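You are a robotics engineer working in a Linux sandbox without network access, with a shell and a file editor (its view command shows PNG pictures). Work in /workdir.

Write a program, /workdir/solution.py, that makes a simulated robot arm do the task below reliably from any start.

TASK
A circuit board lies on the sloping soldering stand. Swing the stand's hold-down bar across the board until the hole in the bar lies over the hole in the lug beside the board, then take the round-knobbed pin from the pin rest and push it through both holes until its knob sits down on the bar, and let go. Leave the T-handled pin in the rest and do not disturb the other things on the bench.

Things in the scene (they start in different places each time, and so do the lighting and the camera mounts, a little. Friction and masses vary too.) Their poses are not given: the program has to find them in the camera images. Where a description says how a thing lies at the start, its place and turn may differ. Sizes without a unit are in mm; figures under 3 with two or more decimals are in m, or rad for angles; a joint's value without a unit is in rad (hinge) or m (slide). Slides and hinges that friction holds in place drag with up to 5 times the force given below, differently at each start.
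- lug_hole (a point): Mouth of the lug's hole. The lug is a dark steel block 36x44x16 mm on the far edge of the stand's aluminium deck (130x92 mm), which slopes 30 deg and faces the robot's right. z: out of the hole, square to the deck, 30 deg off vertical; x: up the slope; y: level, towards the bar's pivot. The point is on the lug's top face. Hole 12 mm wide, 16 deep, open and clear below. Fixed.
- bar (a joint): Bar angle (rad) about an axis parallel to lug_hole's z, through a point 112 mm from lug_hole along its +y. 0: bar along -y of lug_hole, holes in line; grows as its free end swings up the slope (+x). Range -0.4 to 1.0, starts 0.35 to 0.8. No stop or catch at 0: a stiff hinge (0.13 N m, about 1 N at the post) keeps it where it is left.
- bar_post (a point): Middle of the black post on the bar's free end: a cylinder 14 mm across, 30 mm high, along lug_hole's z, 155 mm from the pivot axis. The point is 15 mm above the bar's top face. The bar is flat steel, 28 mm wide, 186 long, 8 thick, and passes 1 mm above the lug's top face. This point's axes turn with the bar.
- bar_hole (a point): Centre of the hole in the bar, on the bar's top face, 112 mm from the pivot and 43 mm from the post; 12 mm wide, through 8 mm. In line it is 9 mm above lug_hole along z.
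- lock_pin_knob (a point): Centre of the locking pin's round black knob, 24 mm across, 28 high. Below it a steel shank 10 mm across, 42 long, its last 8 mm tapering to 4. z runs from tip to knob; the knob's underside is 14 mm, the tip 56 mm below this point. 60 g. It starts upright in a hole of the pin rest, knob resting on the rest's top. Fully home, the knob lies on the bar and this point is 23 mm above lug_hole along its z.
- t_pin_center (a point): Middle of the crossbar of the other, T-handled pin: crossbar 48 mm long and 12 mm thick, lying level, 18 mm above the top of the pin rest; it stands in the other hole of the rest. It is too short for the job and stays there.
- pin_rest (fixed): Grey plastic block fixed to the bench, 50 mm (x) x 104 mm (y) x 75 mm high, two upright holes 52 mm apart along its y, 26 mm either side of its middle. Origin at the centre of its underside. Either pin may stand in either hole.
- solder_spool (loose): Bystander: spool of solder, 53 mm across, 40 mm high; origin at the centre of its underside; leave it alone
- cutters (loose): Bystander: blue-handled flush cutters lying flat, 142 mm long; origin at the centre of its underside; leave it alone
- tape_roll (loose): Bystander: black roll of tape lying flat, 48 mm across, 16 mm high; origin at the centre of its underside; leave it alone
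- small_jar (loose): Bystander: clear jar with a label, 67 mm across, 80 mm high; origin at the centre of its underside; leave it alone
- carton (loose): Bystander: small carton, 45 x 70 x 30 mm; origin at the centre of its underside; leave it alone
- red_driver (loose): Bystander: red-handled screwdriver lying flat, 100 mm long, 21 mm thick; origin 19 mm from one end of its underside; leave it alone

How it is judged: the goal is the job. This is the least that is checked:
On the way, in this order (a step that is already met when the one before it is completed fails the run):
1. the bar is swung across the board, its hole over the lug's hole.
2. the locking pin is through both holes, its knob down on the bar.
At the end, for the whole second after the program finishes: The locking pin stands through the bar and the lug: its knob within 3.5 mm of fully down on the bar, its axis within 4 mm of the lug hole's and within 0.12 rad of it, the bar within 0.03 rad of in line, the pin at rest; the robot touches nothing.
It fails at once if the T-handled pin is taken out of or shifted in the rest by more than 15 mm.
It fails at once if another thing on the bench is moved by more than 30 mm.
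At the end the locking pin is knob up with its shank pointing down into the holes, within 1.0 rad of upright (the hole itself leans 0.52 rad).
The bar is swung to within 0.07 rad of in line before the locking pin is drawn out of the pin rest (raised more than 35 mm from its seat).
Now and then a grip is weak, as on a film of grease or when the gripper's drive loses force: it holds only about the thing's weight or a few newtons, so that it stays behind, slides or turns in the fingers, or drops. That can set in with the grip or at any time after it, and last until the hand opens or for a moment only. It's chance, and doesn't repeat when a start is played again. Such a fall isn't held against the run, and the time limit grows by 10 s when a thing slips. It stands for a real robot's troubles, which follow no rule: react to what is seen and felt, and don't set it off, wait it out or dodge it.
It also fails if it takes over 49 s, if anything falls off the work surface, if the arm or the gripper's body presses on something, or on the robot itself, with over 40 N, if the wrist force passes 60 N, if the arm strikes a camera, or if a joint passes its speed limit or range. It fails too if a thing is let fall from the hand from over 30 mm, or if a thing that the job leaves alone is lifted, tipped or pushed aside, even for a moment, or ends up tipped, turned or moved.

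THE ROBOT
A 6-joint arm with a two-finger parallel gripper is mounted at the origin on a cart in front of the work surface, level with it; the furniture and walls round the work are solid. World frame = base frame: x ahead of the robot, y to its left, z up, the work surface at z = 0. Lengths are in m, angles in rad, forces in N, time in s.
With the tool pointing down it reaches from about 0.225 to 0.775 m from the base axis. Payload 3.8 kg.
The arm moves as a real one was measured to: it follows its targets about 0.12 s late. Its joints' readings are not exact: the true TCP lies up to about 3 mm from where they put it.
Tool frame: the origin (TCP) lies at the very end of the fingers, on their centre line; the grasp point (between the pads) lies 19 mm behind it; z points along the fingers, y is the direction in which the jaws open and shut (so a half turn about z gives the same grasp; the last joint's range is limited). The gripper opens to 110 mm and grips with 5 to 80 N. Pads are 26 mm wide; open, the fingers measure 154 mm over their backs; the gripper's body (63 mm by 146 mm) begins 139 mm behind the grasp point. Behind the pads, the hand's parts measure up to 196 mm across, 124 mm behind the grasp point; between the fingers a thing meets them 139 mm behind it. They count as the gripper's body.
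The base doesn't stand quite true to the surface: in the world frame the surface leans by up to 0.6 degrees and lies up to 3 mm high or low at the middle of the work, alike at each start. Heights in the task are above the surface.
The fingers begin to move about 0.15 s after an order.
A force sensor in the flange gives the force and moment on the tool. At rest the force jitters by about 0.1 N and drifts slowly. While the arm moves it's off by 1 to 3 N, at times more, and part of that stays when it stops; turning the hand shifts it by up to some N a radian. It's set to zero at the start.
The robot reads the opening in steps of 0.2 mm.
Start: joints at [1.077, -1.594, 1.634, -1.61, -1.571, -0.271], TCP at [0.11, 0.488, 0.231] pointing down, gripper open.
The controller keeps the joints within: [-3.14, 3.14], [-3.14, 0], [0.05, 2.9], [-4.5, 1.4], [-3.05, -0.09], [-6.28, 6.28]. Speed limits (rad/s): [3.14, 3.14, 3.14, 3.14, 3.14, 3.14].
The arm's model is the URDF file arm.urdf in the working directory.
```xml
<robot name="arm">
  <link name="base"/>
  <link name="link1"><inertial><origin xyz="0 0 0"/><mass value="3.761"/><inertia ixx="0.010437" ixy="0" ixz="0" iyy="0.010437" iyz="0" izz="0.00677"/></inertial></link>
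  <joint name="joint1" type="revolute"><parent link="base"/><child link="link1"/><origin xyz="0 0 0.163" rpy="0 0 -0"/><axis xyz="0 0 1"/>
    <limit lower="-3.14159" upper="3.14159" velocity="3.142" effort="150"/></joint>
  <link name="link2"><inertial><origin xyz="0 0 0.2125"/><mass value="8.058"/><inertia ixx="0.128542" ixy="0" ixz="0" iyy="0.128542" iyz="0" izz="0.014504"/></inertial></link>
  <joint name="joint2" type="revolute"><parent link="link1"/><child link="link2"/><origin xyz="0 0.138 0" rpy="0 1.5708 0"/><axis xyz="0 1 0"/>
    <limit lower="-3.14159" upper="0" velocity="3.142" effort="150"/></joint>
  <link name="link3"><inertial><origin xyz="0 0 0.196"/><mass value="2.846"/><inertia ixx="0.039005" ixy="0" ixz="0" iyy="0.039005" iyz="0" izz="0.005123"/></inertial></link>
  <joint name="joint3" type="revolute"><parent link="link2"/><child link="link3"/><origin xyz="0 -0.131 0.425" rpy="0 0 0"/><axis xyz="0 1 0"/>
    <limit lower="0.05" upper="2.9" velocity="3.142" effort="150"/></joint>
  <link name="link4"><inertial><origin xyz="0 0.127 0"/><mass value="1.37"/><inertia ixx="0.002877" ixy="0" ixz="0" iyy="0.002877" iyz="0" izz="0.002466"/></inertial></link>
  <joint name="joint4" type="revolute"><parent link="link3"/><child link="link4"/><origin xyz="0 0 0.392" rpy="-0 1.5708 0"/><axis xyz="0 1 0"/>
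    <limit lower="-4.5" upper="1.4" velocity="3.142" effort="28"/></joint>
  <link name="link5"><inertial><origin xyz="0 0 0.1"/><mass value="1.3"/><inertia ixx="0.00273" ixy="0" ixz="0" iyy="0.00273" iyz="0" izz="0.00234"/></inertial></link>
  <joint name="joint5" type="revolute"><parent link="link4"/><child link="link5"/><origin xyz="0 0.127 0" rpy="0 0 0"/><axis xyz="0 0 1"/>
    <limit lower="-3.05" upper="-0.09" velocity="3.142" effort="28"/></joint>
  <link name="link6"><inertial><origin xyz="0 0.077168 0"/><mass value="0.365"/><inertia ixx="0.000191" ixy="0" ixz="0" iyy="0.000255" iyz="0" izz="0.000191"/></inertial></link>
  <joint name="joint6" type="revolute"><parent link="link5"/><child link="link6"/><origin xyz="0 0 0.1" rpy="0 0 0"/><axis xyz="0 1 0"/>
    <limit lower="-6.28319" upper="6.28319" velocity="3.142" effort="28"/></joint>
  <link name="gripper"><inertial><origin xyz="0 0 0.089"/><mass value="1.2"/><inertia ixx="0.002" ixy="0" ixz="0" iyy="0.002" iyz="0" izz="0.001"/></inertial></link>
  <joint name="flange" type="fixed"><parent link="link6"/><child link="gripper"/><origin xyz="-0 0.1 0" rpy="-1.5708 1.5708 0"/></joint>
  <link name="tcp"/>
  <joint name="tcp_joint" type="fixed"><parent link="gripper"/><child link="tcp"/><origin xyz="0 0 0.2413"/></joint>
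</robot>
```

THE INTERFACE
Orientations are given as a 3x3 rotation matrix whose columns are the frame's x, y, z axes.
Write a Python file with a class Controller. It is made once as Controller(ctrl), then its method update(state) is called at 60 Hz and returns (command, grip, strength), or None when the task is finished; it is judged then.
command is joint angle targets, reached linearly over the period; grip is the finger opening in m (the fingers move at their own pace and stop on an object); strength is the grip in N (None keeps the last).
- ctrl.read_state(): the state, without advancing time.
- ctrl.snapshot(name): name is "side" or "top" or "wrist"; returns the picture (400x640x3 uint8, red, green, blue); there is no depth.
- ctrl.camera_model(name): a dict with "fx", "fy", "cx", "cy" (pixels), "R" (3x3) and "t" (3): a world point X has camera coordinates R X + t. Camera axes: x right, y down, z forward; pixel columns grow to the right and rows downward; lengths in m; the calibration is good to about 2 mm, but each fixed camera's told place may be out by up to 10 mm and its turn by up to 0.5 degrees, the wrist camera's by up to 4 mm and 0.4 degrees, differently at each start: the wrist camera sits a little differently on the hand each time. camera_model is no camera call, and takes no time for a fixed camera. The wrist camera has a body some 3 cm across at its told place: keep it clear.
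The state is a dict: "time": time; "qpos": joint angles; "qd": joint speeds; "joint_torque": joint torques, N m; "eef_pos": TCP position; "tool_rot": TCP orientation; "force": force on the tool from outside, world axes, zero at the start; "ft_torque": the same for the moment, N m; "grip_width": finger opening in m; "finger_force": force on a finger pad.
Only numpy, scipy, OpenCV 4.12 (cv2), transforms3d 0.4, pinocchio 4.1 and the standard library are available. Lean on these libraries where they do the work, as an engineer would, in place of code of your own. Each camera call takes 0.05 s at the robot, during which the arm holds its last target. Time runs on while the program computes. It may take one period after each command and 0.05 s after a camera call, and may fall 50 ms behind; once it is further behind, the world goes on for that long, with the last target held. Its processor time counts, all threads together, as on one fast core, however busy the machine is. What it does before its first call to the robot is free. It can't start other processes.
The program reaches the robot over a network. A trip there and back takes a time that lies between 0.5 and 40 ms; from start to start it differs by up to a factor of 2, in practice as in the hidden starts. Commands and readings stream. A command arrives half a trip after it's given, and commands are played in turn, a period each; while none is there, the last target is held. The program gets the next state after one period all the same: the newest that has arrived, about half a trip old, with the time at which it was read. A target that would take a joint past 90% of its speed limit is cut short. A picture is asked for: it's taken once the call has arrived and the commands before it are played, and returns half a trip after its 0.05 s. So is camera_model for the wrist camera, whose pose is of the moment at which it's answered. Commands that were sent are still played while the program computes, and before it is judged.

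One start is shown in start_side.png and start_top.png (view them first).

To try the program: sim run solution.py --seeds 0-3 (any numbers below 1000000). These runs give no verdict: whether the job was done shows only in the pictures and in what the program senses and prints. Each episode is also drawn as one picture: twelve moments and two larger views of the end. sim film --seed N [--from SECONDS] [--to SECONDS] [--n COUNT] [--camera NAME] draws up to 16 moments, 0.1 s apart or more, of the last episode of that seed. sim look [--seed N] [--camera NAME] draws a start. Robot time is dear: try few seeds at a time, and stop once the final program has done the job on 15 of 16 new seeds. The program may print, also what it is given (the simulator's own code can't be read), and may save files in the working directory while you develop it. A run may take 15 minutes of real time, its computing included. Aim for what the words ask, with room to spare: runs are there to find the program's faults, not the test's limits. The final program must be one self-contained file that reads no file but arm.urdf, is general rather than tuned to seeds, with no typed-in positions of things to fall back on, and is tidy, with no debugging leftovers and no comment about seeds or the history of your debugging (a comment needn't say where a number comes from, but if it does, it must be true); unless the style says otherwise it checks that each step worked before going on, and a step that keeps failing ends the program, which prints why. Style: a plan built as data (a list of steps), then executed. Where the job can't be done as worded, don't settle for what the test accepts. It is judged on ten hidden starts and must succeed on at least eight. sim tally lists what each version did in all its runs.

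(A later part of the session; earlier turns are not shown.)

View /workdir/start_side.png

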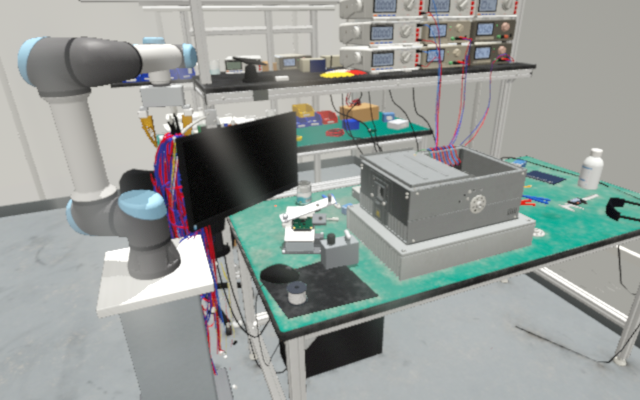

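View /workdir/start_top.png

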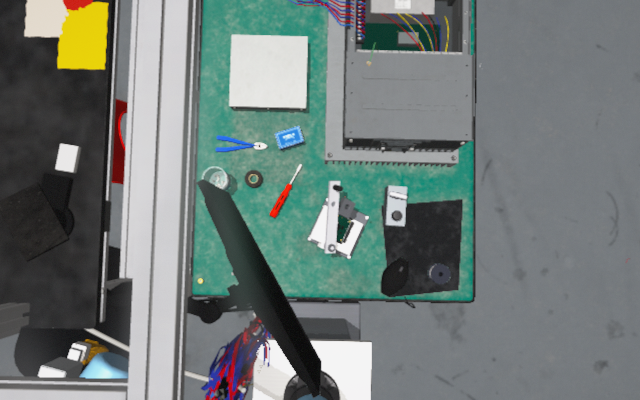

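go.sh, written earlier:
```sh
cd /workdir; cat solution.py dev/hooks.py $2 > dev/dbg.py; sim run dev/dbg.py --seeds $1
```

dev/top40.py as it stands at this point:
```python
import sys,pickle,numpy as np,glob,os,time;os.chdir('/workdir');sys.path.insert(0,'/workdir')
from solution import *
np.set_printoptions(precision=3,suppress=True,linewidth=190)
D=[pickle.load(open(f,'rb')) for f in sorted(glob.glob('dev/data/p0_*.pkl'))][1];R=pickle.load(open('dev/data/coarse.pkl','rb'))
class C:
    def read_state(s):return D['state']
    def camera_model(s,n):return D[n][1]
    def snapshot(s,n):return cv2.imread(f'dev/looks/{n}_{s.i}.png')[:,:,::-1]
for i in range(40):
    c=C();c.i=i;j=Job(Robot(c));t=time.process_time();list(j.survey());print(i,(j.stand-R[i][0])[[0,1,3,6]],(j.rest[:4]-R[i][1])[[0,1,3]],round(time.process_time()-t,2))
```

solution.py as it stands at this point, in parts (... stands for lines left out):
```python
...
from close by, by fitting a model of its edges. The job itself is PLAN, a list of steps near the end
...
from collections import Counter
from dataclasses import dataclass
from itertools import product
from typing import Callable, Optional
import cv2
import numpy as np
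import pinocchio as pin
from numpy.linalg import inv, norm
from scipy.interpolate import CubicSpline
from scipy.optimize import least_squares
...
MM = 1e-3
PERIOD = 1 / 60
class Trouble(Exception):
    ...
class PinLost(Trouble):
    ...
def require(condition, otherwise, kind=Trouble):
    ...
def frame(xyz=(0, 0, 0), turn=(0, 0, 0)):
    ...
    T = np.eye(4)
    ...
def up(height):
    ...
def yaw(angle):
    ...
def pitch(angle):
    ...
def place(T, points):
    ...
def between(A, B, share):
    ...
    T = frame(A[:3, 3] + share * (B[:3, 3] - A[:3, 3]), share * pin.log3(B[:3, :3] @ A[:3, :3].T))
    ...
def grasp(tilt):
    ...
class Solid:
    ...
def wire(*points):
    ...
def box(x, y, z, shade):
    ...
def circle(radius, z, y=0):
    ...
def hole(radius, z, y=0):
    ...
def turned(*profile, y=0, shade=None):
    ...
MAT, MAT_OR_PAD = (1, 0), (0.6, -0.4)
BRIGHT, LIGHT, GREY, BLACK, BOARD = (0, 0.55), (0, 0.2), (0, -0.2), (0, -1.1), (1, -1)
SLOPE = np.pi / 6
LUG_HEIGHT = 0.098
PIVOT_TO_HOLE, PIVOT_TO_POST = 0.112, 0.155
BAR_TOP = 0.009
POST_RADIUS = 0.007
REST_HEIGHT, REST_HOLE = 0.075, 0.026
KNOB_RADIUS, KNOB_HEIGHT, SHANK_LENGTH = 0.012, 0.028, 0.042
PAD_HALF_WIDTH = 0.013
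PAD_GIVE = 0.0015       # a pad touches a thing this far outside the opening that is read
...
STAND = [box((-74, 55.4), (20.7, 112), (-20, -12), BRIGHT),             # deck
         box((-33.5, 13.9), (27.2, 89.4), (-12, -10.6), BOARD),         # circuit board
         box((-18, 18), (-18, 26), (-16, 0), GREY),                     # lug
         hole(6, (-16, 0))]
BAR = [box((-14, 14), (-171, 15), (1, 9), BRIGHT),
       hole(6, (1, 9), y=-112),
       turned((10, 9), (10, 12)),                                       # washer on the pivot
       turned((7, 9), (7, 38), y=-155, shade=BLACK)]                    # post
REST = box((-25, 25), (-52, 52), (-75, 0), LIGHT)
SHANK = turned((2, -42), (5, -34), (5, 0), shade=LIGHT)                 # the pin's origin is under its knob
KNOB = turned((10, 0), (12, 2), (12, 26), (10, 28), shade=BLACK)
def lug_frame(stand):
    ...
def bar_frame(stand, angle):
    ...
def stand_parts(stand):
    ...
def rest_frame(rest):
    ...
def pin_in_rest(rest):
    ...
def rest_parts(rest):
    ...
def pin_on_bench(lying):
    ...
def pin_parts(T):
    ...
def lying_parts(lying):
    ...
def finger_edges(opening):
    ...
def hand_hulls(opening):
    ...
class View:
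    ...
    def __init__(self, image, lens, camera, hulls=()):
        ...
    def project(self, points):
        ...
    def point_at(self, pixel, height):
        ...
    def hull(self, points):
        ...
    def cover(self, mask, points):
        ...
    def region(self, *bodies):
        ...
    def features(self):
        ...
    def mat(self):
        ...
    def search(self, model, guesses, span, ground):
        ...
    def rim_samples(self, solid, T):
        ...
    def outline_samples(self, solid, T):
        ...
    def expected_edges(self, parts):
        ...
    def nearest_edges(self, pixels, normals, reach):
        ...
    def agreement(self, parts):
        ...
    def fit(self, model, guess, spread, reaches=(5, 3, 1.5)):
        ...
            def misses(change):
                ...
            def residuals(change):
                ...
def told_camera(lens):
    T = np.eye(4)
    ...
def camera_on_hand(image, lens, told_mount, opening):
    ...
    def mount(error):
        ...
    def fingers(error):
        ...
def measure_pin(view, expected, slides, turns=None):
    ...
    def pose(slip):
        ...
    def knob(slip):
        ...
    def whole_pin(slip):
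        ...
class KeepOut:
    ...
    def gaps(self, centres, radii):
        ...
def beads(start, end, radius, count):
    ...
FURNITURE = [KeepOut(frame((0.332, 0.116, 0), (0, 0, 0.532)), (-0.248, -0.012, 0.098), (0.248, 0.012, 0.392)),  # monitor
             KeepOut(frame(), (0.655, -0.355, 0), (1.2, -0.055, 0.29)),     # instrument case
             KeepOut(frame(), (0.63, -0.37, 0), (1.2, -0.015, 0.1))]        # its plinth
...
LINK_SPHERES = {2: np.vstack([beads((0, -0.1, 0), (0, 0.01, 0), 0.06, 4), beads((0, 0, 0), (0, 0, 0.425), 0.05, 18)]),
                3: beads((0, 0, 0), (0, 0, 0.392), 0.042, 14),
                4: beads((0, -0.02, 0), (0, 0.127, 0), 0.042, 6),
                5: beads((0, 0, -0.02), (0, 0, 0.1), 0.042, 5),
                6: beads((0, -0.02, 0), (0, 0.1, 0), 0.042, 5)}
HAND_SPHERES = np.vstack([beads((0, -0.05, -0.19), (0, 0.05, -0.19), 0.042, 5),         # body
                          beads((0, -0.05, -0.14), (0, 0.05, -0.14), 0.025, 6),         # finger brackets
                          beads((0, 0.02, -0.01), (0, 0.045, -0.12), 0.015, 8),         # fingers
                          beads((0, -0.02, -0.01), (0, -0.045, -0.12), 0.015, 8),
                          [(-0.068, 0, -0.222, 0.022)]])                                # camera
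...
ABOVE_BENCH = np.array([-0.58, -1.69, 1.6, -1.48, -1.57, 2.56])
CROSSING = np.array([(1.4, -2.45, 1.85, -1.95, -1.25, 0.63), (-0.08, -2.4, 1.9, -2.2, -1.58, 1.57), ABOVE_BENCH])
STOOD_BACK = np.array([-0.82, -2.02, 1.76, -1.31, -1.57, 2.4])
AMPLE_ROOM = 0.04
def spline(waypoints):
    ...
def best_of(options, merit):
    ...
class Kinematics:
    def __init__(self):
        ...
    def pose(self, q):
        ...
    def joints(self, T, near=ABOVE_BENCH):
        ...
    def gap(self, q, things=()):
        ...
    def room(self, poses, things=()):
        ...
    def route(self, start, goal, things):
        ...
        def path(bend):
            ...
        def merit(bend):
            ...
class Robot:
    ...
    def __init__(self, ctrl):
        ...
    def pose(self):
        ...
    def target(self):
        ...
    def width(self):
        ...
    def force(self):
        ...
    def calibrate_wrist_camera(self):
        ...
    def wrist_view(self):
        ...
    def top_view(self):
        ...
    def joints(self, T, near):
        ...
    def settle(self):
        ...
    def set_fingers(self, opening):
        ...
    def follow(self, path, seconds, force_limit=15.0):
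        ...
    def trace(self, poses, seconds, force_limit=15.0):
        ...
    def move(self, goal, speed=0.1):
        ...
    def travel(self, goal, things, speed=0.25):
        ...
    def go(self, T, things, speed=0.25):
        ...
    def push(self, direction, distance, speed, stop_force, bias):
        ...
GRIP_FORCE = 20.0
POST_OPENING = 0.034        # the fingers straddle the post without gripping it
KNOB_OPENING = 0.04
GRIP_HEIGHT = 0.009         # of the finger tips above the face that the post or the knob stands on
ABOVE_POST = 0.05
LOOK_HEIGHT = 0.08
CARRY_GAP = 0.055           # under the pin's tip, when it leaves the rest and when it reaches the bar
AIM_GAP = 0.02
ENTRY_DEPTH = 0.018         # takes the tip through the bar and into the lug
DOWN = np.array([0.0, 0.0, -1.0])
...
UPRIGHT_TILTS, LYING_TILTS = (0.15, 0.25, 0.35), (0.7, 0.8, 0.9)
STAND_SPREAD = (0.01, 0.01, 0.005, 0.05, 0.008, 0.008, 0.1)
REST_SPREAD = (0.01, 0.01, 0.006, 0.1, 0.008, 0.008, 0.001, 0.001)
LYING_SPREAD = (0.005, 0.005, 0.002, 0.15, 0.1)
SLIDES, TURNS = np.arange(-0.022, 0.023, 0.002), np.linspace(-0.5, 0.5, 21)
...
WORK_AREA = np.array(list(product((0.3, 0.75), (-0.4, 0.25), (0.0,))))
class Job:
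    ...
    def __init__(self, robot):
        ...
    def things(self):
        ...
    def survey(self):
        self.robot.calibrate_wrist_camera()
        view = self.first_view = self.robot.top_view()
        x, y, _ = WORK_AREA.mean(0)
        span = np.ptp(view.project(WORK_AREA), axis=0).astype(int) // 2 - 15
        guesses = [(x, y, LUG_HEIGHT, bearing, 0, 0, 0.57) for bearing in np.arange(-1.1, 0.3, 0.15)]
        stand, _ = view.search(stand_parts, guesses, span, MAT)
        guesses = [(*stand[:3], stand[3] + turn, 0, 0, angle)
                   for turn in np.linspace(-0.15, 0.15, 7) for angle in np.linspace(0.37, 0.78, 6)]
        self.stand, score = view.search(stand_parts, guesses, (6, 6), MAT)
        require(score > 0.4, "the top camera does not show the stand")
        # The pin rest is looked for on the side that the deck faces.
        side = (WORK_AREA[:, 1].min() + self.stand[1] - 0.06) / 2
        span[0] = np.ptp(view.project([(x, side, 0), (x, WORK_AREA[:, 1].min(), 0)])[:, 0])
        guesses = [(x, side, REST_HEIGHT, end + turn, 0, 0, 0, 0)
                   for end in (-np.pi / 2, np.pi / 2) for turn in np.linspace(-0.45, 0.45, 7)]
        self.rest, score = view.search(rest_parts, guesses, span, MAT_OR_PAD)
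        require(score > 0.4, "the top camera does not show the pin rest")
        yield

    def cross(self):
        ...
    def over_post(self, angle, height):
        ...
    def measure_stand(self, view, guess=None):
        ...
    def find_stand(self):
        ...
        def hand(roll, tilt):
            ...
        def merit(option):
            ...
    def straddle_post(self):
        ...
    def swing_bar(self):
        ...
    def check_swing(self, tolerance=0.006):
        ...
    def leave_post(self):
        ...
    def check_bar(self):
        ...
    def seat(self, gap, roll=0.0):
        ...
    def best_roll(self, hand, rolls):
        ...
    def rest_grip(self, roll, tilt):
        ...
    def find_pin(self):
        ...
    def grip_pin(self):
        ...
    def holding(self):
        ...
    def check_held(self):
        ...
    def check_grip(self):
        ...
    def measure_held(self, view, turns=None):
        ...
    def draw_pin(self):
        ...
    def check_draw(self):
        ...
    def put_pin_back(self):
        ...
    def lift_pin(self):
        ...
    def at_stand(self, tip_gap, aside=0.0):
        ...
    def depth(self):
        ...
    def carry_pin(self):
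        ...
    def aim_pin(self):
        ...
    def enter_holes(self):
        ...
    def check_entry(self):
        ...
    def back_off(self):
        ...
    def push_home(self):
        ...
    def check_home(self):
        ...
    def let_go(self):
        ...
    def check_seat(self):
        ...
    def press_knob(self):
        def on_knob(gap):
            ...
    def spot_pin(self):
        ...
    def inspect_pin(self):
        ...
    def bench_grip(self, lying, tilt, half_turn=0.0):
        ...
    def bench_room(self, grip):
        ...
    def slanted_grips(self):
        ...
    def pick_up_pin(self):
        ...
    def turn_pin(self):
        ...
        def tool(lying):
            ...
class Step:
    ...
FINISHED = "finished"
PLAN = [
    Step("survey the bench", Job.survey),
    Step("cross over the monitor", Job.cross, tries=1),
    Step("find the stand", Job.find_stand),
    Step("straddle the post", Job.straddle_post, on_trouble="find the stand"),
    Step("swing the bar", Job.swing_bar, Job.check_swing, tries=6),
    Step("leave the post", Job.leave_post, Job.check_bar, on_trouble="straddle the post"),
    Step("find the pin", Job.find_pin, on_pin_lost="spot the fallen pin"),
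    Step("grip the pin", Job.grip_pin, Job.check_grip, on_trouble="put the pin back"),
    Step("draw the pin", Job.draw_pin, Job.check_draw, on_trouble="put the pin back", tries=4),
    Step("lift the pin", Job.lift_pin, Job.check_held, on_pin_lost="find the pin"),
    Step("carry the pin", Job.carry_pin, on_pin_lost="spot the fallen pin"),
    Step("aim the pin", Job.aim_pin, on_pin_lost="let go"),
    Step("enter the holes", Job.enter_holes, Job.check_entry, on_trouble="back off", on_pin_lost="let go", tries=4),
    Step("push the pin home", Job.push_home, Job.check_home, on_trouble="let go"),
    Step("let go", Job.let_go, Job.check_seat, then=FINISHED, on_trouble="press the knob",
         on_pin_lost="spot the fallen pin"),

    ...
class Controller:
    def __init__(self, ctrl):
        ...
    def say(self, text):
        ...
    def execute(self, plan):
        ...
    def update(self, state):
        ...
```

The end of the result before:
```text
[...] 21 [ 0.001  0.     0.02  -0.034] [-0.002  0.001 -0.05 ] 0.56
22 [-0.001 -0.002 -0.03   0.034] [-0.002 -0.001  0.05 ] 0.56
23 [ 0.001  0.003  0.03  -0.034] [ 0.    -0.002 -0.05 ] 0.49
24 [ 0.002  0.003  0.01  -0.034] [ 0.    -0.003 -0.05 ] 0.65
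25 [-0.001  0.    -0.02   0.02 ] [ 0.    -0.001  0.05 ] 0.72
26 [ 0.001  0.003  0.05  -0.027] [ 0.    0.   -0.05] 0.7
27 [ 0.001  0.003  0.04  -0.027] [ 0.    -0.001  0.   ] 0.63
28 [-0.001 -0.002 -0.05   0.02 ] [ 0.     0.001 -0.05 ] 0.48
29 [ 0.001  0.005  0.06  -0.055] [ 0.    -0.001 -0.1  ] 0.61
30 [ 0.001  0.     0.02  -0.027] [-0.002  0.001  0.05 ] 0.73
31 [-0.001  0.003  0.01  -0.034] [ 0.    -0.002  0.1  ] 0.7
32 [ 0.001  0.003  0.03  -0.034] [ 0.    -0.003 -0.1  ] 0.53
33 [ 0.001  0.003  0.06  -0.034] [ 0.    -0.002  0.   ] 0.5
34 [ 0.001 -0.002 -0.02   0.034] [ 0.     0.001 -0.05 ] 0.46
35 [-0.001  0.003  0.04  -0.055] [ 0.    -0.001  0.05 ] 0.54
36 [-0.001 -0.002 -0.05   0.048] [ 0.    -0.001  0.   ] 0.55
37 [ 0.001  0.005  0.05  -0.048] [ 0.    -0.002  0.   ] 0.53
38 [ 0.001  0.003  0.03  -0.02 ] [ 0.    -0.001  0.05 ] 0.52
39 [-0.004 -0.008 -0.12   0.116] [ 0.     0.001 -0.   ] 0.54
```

```bash
cd /workdir; python3 - <<'E'
s=open('solution.py').read()
s=s.replace('''        self.stand, score = view.search(stand_parts, guesses, (6, 6), MAT)
        require(score > 0.4, "the top camera does not show the stand")
''','''        stand, score = view.search(stand_parts, guesses, (6, 6), MAT)
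        require(score > 0.4, "the top camera does not show the stand")
        self.stand, _ = view.fit(stand_parts, stand, (0.01, 0.01, 0.001, 0.1, 0.002, 0.002, 0.1), reaches=(3, 2, 1.5))
''')
open('solution.py','w').write(s)
s=open('dev/top40.py').read()
s=s.replace("print(i,(j.stand-R[i][0])[[0,1,3,6]],(j.rest[:4]-R[i][1])[[0,1,3]],round(time.process_time()-t,2))","p,sh=j.first_view.fit(stand_parts,R[i][0],(0.01, 0.01, 0.001, 0.1, 0.002, 0.002, 0.1),reaches=(3,2,1.5));print(i,j.stand[[0,1,3,6]],(j.stand-p)[[0,1,3,6]],round(sh,2))")
open('dev/top40.py','w').write(s)
E
python3 dev/top40.py | paste - -; bash dev/go.sh 0-1; bash dev/go.sh 4-5
```

```text
0 [ 0.553 -0.09  -0.714  0.712] [ 0. -0. -0. -0.] 0.97	1 [ 0.576  0.084 -0.164  0.48 ] [ 0.  0. -0.  0.] 0.95
2 [ 0.577 -0.034 -0.631  0.61 ] [ 0.    -0.    -0.     0.001] 0.93	3 [ 0.552  0.006 -0.368  0.377] [ 0.    -0.    -0.001  0.001] 0.95
4 [ 0.55   0.076 -0.639  0.614] [ 0.  0.  0. -0.] 0.97	5 [ 0.665  0.115 -0.538  0.362] [0.    0.    0.    0.001] 0.98
6 [ 0.547 -0.024 -0.525  0.787] [0.    0.    0.001 0.   ] 0.93	7 [ 0.569  0.044 -0.567  0.464] [ 0.     0.    -0.     0.001] 0.93
8 [ 0.527  0.062 -0.254  0.725] [ 0.    -0.     0.     0.002] 0.93	9 [ 0.564 -0.016 -0.301  0.674] [ 0.     0.     0.001 -0.   ] 0.95
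10 [ 0.544  0.025 -0.601  0.559] [0.    0.    0.001 0.   ] 0.93	11 [ 0.569  0.003 -0.712  0.414] [ 0.    -0.    -0.001  0.001] 0.97
12 [ 0.572  0.036 -0.634  0.485] [ 0.     0.    -0.001  0.001] 0.92	13 [ 0.681  0.12  -0.536  0.373] [0. 0. 0. 0.] 0.96
14 [ 0.541 -0.059 -0.219  0.638] [ 0.    -0.     0.001 -0.   ] 0.94	15 [ 0.578  0.033 -0.679  0.609] [ 0.  0. -0.  0.] 0.91
16 [ 0.557  0.048 -0.506  0.61 ] [ 0.     0.    -0.001  0.001] 0.9	17 [ 0.546  0.007 -0.491  0.441] [ 0.     0.    -0.     0.001] 0.97
18 [ 0.595  0.057 -0.66   0.783] [0.    0.    0.    0.001] 0.95	19 [ 0.528  0.022 -0.655  0.474] [ 0.     0.    -0.     0.001] 0.94
20 [ 0.536 -0.014 -0.402  0.52 ] [ 0.     0.    -0.001  0.001] 0.93	21 [ 0.51   0.04  -0.689  0.624] [ 0.     0.    -0.     0.001] 0.93
22 [ 0.584  0.063 -0.36   0.537] [0.    0.    0.    0.001] 0.93	23 [ 0.579 -0.019 -0.678  0.617] [ 0.    -0.    -0.001  0.002] 0.86
24 [ 0.626  0.068 -0.432  0.602] [ 0.     0.    -0.001  0.001] 0.87	25 [ 0.605  0.085 -0.524  0.332] [0. 0. 0. 0.] 0.88
26 [ 0.565 -0.002 -0.316  0.71 ] [ 0.    -0.    -0.     0.001] 0.96	27 [ 0.546 -0.039 -0.558  0.751] [ 0.    -0.    -0.001  0.002] 0.88
28 [ 0.586  0.042 -0.67   0.363] [ 0.     0.    -0.001  0.001] 0.96	29 [ 0.492 -0.018 -0.567  0.4  ] [-0. -0. -0.  0.] 0.97
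30 [ 0.553 -0.041 -0.41   0.702] [ 0. -0.  0.  0.] 0.91	31 [ 0.553 -0.039 -0.464  0.641] [ 0.    -0.    -0.     0.001] 0.94
32 [ 0.571 -0.017 -0.534  0.648] [ 0.    -0.    -0.     0.001] 0.92	33 [ 0.543  0.031 -0.565  0.616] [0. 0. 0. 0.] 0.87
34 [ 0.579 -0.028 -0.318  0.558] [ 0.    -0.    -0.     0.001] 0.95	35 [ 0.53   0.063 -0.193  0.384] [ 0.     0.    -0.     0.001] 0.97
36 [ 0.559  0.046 -0.491  0.655] [ 0.     0.    -0.001  0.001] 0.93	37 [ 0.544  0.022 -0.343  0.482] [ 0.    -0.    -0.     0.001] 0.96
38 [ 0.527  0.007 -0.376  0.779] [ 0.    -0.    -0.001  0.001] 0.94	39 [ 0.546 -0.058 -0.524  0.603] [ 0.    -0.    -0.001  0.   ] 0.94
seed 0: ran (21.15 s, 0.33 s of it while the program computed)
  peaks (forces smoothed over 0.04 s; joint_speed as a share of its limit): {'wrist_N': 2.26, 'joint_speed': 0.65}
  printed:
      0.0 > survey the bench
       t=0.0 view 0 fit fingers share 0.98 cpu 0.02 [-0.0005, -0.0005, -0.0007, 0.0041, 0.0025, 0.0061] moved [-0.5, -0.5, -0.7, 4.1, 2.5, 6.1]
       view 1 search stand_parts 0.58 cpu 0.16 [0.551, -0.083, 0.098, -0.65, 0.0, 0.0, 0.57]
       view 1 search stand_parts 0.64 cpu 0.20 [0.548, -0.096, 0.098, -0.8, 0.0, 0.0, 0.78]
       t=0.0 view 1 fit stand_parts share 0.96 cpu 0.04 [0.5534, -0.09, 0.0986, -0.7136, -0.0005, 0.0013, 0.7118] moved [5.0, 5.9, 0.6, 86.4, -0.5, 1.3, -68.2]
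       view 1 search rest_parts 0.79 cpu 0.12 [0.544, -0.209, 0.075, -1.571, 0.0, 0.0, 0.0, 0.0]
      0.3 > cross over the monitor
      4.1 > find the stand
       view 2 search stand_parts 0.67 cpu 0.28 [0.552, -0.091, 0.099, -0.674, -0.001, 0.001, 0.712]
       t=5.4 view 2 fit stand_parts share 0.90 cpu 0.03 [0.5496, -0.0928, 0.1017, -0.6973, -0.0091, -0.0124, 0.7184] moved [-2.0, -1.4, 3.1, -23.8, -9.1, -12.4, 6.6]
      5.4 > straddle the post
      6.9 > swing the bar
       t=9.5 view 3 fit stand_parts share 0.92 cpu 0.03 [0.548, -0.0916, 0.1016, -0.7029, -0.0121, -0.0197, 0.0031] moved [-1.6, 1.1, -0.1, -5.6, -12.1, -19.7, 3.1]
      9.5 > leave the post
       t=10.7 view 4 fit stand_parts share 0.91 cpu 0.02 [0.5482, -0.0916, 0.1014, -0.7001, -0.0118, -0.015, 0.0007] moved [0.2, -0.0, -0.1, 2.8, -11.8, -15.0, -2.3]
     10.7 > find the pin
       view 5 search rest_parts 0.68 cpu 0.04 [0.545, -0.21, 0.075, -1.571, 0.0, 0.0, 0.0, 0.0]
       t=12.2 view 5 fit rest_parts share 0.86 cpu 0.01 [0.541, -0.2101, 0.0815, -1.5366, 0.0016, -0.0119, -0.0001, -0.0] moved [-3.5, 0.1, 6.5, 34.2, 1.6, -11.9, -0.1, -0.0]
     12.2 > grip the pin
     14.3 s  grip the pin: the grip is weak
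     14.3 > put the pin back
     15.7 > find the pin
       view 6 search rest_parts 0.71 cpu 0.06 [0.541, -0.21, 0.082, -1.537, 0.002, -0.012, -0.0, -0.0]
       t=16.1 view 6 fit rest_parts share 0.88 cpu 0.02 [0.5409, -0.2102, 0.0821, -1.5401, -0.0023, -0.0082, 0.0002, -0.0001] moved [-0.1, -0.1, 0.5, -3.5, -2.3, -8.2, 0.2, -0.1]
     16.1 > grip the pin
     18.1 > draw the pin
       t=18.9 view 7 fit knob share 1.00 cpu 0.01 [-0.0002, -0.0005, 0.0001, -0.0] moved [-0.2, -0.5, 0.1, -0.0]
          held moved [-0.2, -0.5, 0.1] turn -0.000 roll -0.6 tilt 0.35
     18.9 > lift the pin
     19.8 > carry the pin
     19.8 s  carry the pin: there is no clear way for the arm
     19.8 > carry the pin
     19.8 s  carry the pin: there is no clear way for the arm
     19.8 > carry the pin
     19.8 s  carry the pin: there is no clear way for the arm
     19.8 s  giving up: 'carry the pin' has used up its tries
       log dev/data/run_219459582.pkl
seed 1: ran (33.44 s, 0.67 s of it while the program computed)
  peaks (forces smoothed over 0.04 s; joint_speed as a share of its limit): {'wrist_N': 15.68, 'joint_speed': 0.65}
  printed:
      0.0 > survey the bench
       t=0.0 view 0 fit fingers share 0.99 cpu 0.02 [0.0033, 0.0001, -0.001, 0.004, 0.0013, 0.0049] moved [3.3, 0.1, -1.0, 4.0, 1.3, 4.9]
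       view 1 search stand_parts 0.63 cpu 0.21 [0.541, 0.067, 0.098, -0.2, 0.0, 0.0, 0.57]
       view 1 search stand_parts 0.68 cpu 0.29 [0.538, 0.072, 0.098, -0.15, 0.0, 0.0, 0.452]
       t=0.0 view 1 fit stand_parts share 0.95 cpu 0.03 [0.5398, 0.0698, 0.0976, -0.1895, 0.0003, -0.0004, 0.4798] moved [1.6, -2.0, -0.4, -39.5, 0.3, -0.4, 27.8]
       view 1 search rest_parts 0.88 cpu 0.20 [0.507, -0.187, 0.075, 1.571, 0.0, 0.0, 0.0, 0.0]
      0.4 > cross over the monitor
      4.2 > find the stand
       view 2 search stand_parts 0.45 cpu 0.22 [0.55, 0.059, 0.098, -0.149, 0.0, -0.0, 0.48]
       t=5.8 view 2 fit stand_parts share 0.95 cpu 0.04 [0.5492, 0.0563, 0.1019, -0.1893, -0.0092, -0.0304, 0.4881] moved [-1.2, -3.0, 4.3, -39.8, -9.2, -30.4, 8.3]
      5.8 > straddle the post
      7.2 > swing the bar
       t=9.3 view 3 fit stand_parts share 0.97 cpu 0.04 [0.5475, 0.0558, 0.1014, -0.1921, -0.0115, -0.0302, 0.0062] moved [-1.7, -0.6, -0.5, -2.8, -11.5, -30.2, 6.2]
      9.3 s  swing the bar: the bar is 0.006 rad out of line
      9.3 > swing the bar
       t=10.0 view 4 fit stand_parts share 0.98 cpu 0.04 [0.5473, 0.0558, 0.1015, -0.1932, -0.0113, -0.0316, -0.0055] moved [-0.2, 0.0, 0.0, -1.1, -11.3, -31.6, -5.5]
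     10.0 > leave the post
       t=11.1 view 5 fit stand_parts share 0.94 cpu 0.02 [0.5476, 0.0557, 0.1017, -0.1941, -0.0124, -0.0328, -0.0051] moved [0.3, -0.0, 0.2, -0.9, -12.4, -32.8, 0.4]
     11.1 > find the pin
       view 6 search rest_parts 0.62 cpu 0.09 [0.519, -0.199, 0.075, 1.651, 0.0, 0.0, 0.0, 0.0]
       t=12.7 view 6 fit rest_parts share 0.95 cpu 0.02 [0.5139, -0.1978, 0.0822, 1.6056, -0.0068, -0.0055, -0.0001, 0.0] moved [-5.1, 0.8, 7.2, -45.2, -6.8, -5.5, -0.1, 0.0]
     12.7 > grip the pin
     14.6 > draw the pin
       t=15.5 view 7 fit knob share 0.88 cpu 0.01 [0.0002, 0.0004, -0.0001, -0.0005] moved [0.2, 0.4, -0.1, -0.5]
          held moved [0.2, 0.4, -0.1] turn -0.001 roll 0.0 tilt 0.35
     15.5 > lift the pin
     16.4 > carry the pin
       t=18.8 view 8 fit knob share 1.00 cpu 0.00 [-0.0, -0.0001, -0.0002, -0.0001] moved [-0.0, -0.1, -0.2, -0.1]
       t=18.8 view 8 fit whole_pin share 0.95 cpu 0.00 [-0.0, -0.0004, -0.0005, -0.0003] moved [-0.0, -0.3, -0.3, -0.3]
          held moved [-0.0, -0.4, -0.5] turn -0.000 roll 0.0 tilt 0.35
     18.8 > aim the pin
       t=19.8 view 9 fit knob share 1.00 cpu 0.00 [0.0, 0.0003, 0.0003, -0.0002] moved [0.0, 0.3, 0.3, -0.2]
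          held moved [0.0, 0.3, 0.3] turn -0.000 roll 0.0 tilt 0.35
       t=19.8 view 9 fit stand_parts share 0.96 cpu 0.02 [0.548, 0.0583, 0.1014, -0.1834, -0.0049, -0.0193, -0.0057] moved [0.4, 2.6, -0.3, 10.7, -4.9, -19.3, -0.6]
     19.8 > enter the holes
       t=22.3 view 10 fit knob share 1.00 cpu 0.01 [0.0, -0.0001, -0.0001, 0.0] moved [0.0, -0.1, -0.1, 0.0]
          held moved [0.0, -0.1, -0.1] turn 0.000 roll 0.0 tilt 0.35
     22.3 > push the pin home
     24.2 > let go
       t=25.6 view 11 fit stand_parts share 0.86 cpu 0.03 [0.548, 0.0583, 0.1008, -0.1827, -0.0051, -0.016, -0.0074] moved [0.0, 0.0, -0.6, 0.7, -5.1, -16.0, -1.7]
       t=25.6 view 11 fit knob share 0.98 cpu 0.01 [0.0003, 0.0011, 0.0056, 0.0021] moved [0.3, 1.1, 1.6, 2.1]
     25.6 s  let go: the knob stands 6 mm above the bar
     25.6 > press the knob
     30.2 > let go
       t=31.8 view 12 fit stand_parts share 0.94 cpu 0.04 [0.5481, 0.056, 0.1021, -0.192, -0.0087, -0.0275, -0.0088] moved [0.1, -2.3, 1.3, -9.2, -8.7, -27.5, -1.4]
       t=31.8 view 12 fit knob share 1.00 cpu 0.01 [0.0, -0.0006, -0.0009, -0.0028] moved [0.0, -0.6, -0.9, -2.8]
     31.8 s  done: knob -0.9 mm above its seat, bar -0.009 rad out of line
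       log dev/data/run_219474910.pkl
seed 0 drawn, picture: /workdir/pics/film_8_0.png
seed 1 drawn, picture: /workdir/pics/film_8_1.png
2 run
seed 4: ran (27.14 s, 0.32 s of it while the program computed)
  peaks (forces smoothed over 0.04 s; joint_speed as a share of its limit): {'wrist_N': 2.46, 'joint_speed': 0.65}
  printed:
      0.0 > survey the bench
       t=0.0 view 0 fit fingers share 1.00 cpu 0.02 [0.0009, 0.0034, -0.003, 0.0044, -0.0001, 0.0071] moved [0.9, 3.4, -3.0, 4.4, -0.1, 7.1]
       view 1 search stand_parts 0.62 cpu 0.16 [0.553, 0.058, 0.098, -0.65, 0.0, 0.0, 0.57]
       view 1 search stand_parts 0.67 cpu 0.20 [0.55, 0.053, 0.098, -0.7, 0.0, 0.0, 0.616]
       t=0.0 view 1 fit stand_parts share 0.96 cpu 0.02 [0.5534, 0.0547, 0.0981, -0.675, -0.0001, -0.0, 0.6139] moved [3.3, 1.9, 0.1, 25.0, -0.1, -0.0, -2.1]
       view 1 search rest_parts 0.83 cpu 0.14 [0.502, -0.196, 0.075, 1.721, 0.0, 0.0, 0.0, 0.0]
      0.3 > cross over the monitor
      4.1 > find the stand
       view 2 search stand_parts 0.59 cpu 0.16 [0.566, 0.052, 0.098, -0.635, -0.0, -0.0, 0.614]
       t=5.7 view 2 fit stand_parts share 0.97 cpu 0.02 [0.563, 0.0512, 0.1013, -0.6628, -0.0063, -0.0198, 0.6237] moved [-3.4, -0.8, 3.1, -27.8, -6.3, -19.8, 9.8]
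      5.7 > straddle the post
      7.1 > swing the bar
       t=9.5 view 3 fit stand_parts share 0.96 cpu 0.02 [0.5614, 0.0511, 0.1008, -0.6666, -0.0136, -0.0189, 0.0039] moved [-1.6, -0.0, -0.5, -3.8, -13.6, -18.9, 3.9]
      9.5 > leave the post
       t=10.7 view 4 fit stand_parts share 0.98 cpu 0.03 [0.5614, 0.051, 0.1013, -0.6676, -0.0153, -0.0198, 0.0041] moved [0.0, -0.1, 0.5, -1.0, -15.3, -19.8, 0.2]
     10.7 > find the pin
       view 5 search rest_parts 0.68 cpu 0.16 [0.515, -0.199, 0.075, 1.721, 0.0, 0.0, 0.0, 0.0]
       t=12.3 view 5 fit rest_parts share 0.98 cpu 0.02 [0.5123, -0.1992, 0.0811, 1.7359, -0.0018, -0.0079, 0.0, 0.0005] moved [-2.8, -0.3, 6.1, 15.1, -1.8, -7.9, 0.0, 0.5]
     12.3 > grip the pin
     14.3 > draw the pin
       t=15.1 view 6 fit knob share 1.00 cpu 0.00 [0.0001, -0.0015, -0.0031, -0.0001] moved [0.1, -1.5, -3.1, -0.1]
          held moved [0.1, -1.5, -3.1] turn -0.000 roll 0.6 tilt 0.15
     15.1 > lift the pin
     16.1 > carry the pin
       t=18.3 view 7 fit knob share 1.00 cpu 0.00 [-0.0002, -0.0003, -0.0003, -0.0002] moved [-0.2, -0.3, -0.3, -0.2]
       t=18.3 view 7 fit whole_pin share 1.00 cpu 0.00 [-0.0002, -0.0004, -0.0005, -0.0021] moved [-0.0, -0.1, -0.3, -2.1]
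          held moved [-0.2, -0.4, -0.5] turn -0.002 roll 0.6 tilt 0.15
     18.3 > aim the pin
       t=19.4 view 8 fit knob share 1.00 cpu 0.01 [0.0001, 0.0001, 0.0002, 0.0003] moved [0.1, 0.1, 0.2, 0.3]
          held moved [0.1, 0.1, 0.2] turn 0.000 roll 0.6 tilt 0.15
       t=19.4 view 8 fit stand_parts share 0.96 cpu 0.02 [0.5619, 0.0519, 0.1012, -0.6626, -0.0022, -0.0159, 0.0069] moved [0.6, 0.9, -0.1, 4.9, -2.2, -15.9, 2.8]
     19.4 > enter the holes
       t=21.9 view 9 fit knob share 1.00 cpu 0.01 [-0.0, 0.0002, 0.0005, 0.0] moved [-0.0, 0.2, 0.5, 0.0]
          held moved [-0.0, 0.2, 0.5] turn 0.000 roll 0.6 tilt 0.15
     21.9 > push the pin home
     24.3 > let go
       t=25.8 view 10 fit stand_parts share 0.88 cpu 0.02 [0.5619, 0.0516, 0.1017, -0.6639, -0.0025, -0.0194, 0.0084] moved [-0.1, -0.3, 0.5, -1.3, -2.5, -19.4, 1.5]
       t=25.8 view 10 fit knob share 0.98 cpu 0.00 [-0.0002, 0.0001, -0.0021, -0.0016] moved [-0.2, 0.1, -2.1, -1.6]
     25.8 s  done: knob -2.1 mm above its seat, bar 0.008 rad out of line
       log dev/data/run_219516710.pkl
seed 5: ran (27.33 s, 0.38 s of it while the program computed)
  peaks (forces smoothed over 0.04 s; joint_speed as a share of its limit): {'wrist_N': 9.16, 'joint_speed': 0.65}
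  printed:
      0.0 > survey the bench
       t=0.0 view 0 fit fingers share 0.98 cpu 0.01 [0.0001, 0.0044, -0.0009, 0.0012, -0.0017, 0.0009] moved [0.1, 4.4, -0.9, 1.2, -1.7, 0.9]
       view 1 search stand_parts 0.60 cpu 0.20 [0.645, 0.084, 0.098, -0.8, 0.0, 0.0, 0.57]
       view 1 search stand_parts 0.66 cpu 0.22 [0.651, 0.092, 0.098, -0.65, 0.0, 0.0, 0.452]
       t=0.0 view 1 fit stand_parts share 0.97 cpu 0.02 [0.656, 0.098, 0.0981, -0.5613, -0.0008, 0.0005, 0.3674] moved [5.0, 6.5, 0.1, 88.7, -0.8, 0.5, -84.6]
       view 1 search rest_parts 0.83 cpu 0.14 [0.508, -0.218, 0.075, 1.421, 0.0, 0.0, 0.0, 0.0]
      0.4 > cross over the monitor
      4.2 > find the stand
       view 2 search stand_parts 0.73 cpu 0.16 [0.659, 0.099, 0.098, -0.561, -0.001, 0.0, 0.367]
       t=6.1 view 2 fit stand_parts share 0.92 cpu 0.02 [0.658, 0.0992, 0.1007, -0.5524, -0.0133, -0.0168, 0.3735] moved [-0.8, -0.3, 2.5, 8.9, -13.3, -16.8, 6.1]
      6.1 > straddle the post
      7.5 > swing the bar
       t=9.3 view 3 fit stand_parts share 0.94 cpu 0.03 [0.6574, 0.0995, 0.1004, -0.5533, -0.0127, -0.0148, -0.0035] moved [-0.6, 0.3, -0.2, -0.9, -12.7, -14.8, -3.5]
      9.3 > leave the post
       t=10.4 view 4 fit stand_parts share 0.96 cpu 0.03 [0.6572, 0.0992, 0.101, -0.5563, -0.0133, -0.0214, -0.0033] moved [-0.2, -0.3, 0.6, -3.0, -13.3, -21.4, 0.2]
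     10.4 > find the pin
       view 5 search rest_parts 0.74 cpu 0.04 [0.515, -0.219, 0.075, 1.421, 0.0, 0.0, 0.0, 0.0]
       t=12.5 view 5 fit rest_parts share 1.00 cpu 0.02 [0.5125, -0.2191, 0.0812, 1.401, -0.0007, -0.0094, 0.0, 0.0003] moved [-2.6, -0.1, 6.2, -19.8, -0.7, -9.4, 0.0, 0.3]
     12.5 > grip the pin
     14.5 > draw the pin
       t=15.3 view 6 fit knob share 0.96 cpu 0.01 [0.0001, -0.001, -0.0018, -0.0001] moved [0.1, -1.0, -1.8, -0.1]
          held moved [0.1, -1.0, -1.8] turn -0.000 roll 0.0 tilt 0.25
     15.3 > lift the pin
     16.2 > carry the pin
       t=18.8 view 7 fit knob share 1.00 cpu 0.01 [0.0, -0.0003, -0.0004, -0.0004] moved [0.0, -0.3, -0.4, -0.4]
       t=18.8 view 7 fit whole_pin share 0.90 cpu 0.02 [0.0, -0.0006, -0.0008, 0.0091] moved [-0.0, -0.2, -0.3, 9.1]
          held moved [-0.1, -0.6, -0.8] turn 0.009 roll 0.0 tilt 0.25
     18.8 > aim the pin
       t=19.9 view 8 fit knob share 1.00 cpu 0.01 [-0.0, 0.0003, 0.0005, -0.0007] moved [-0.0, 0.3, 0.5, -0.7]
          held moved [-0.0, 0.3, 0.5] turn -0.001 roll 0.0 tilt 0.25
       t=19.9 view 8 fit stand_parts share 0.96 cpu 0.03 [0.6578, 0.1005, 0.1011, -0.5477, -0.0031, -0.0132, -0.0041] moved [0.6, 1.3, 0.1, 8.6, -3.1, -13.2, -0.8]
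     19.9 > enter the holes
       t=22.3 view 9 fit knob share 1.00 cpu 0.00 [0.0, 0.0, 0.0002, -0.0007] moved [0.0, 0.0, 0.2, -0.7]
          held moved [0.0, 0.0, 0.2] turn -0.001 roll 0.0 tilt 0.25
     22.3 > push the pin home
     24.5 > let go
       t=25.9 view 10 fit stand_parts share 0.90 cpu 0.03 [0.6579, 0.1003, 0.101, -0.5479, -0.0005, -0.0126, -0.0032] moved [0.1, -0.2, -0.1, -0.2, -0.5, -12.6, 0.8]
       t=25.9 view 10 fit knob share 1.00 cpu 0.01 [-0.0001, -0.0008, -0.0012, 0.0005] moved [-0.1, -0.8, -1.2, 0.5]
     25.9 s  done: knob -1.2 mm above its seat, bar -0.003 rad out of line
       log dev/data/run_219515733.pkl
seed 4 drawn, picture: /workdir/pics/film_10_4.png
seed 5 drawn, picture: /workdir/pics/film_10_5.png
2 run
```

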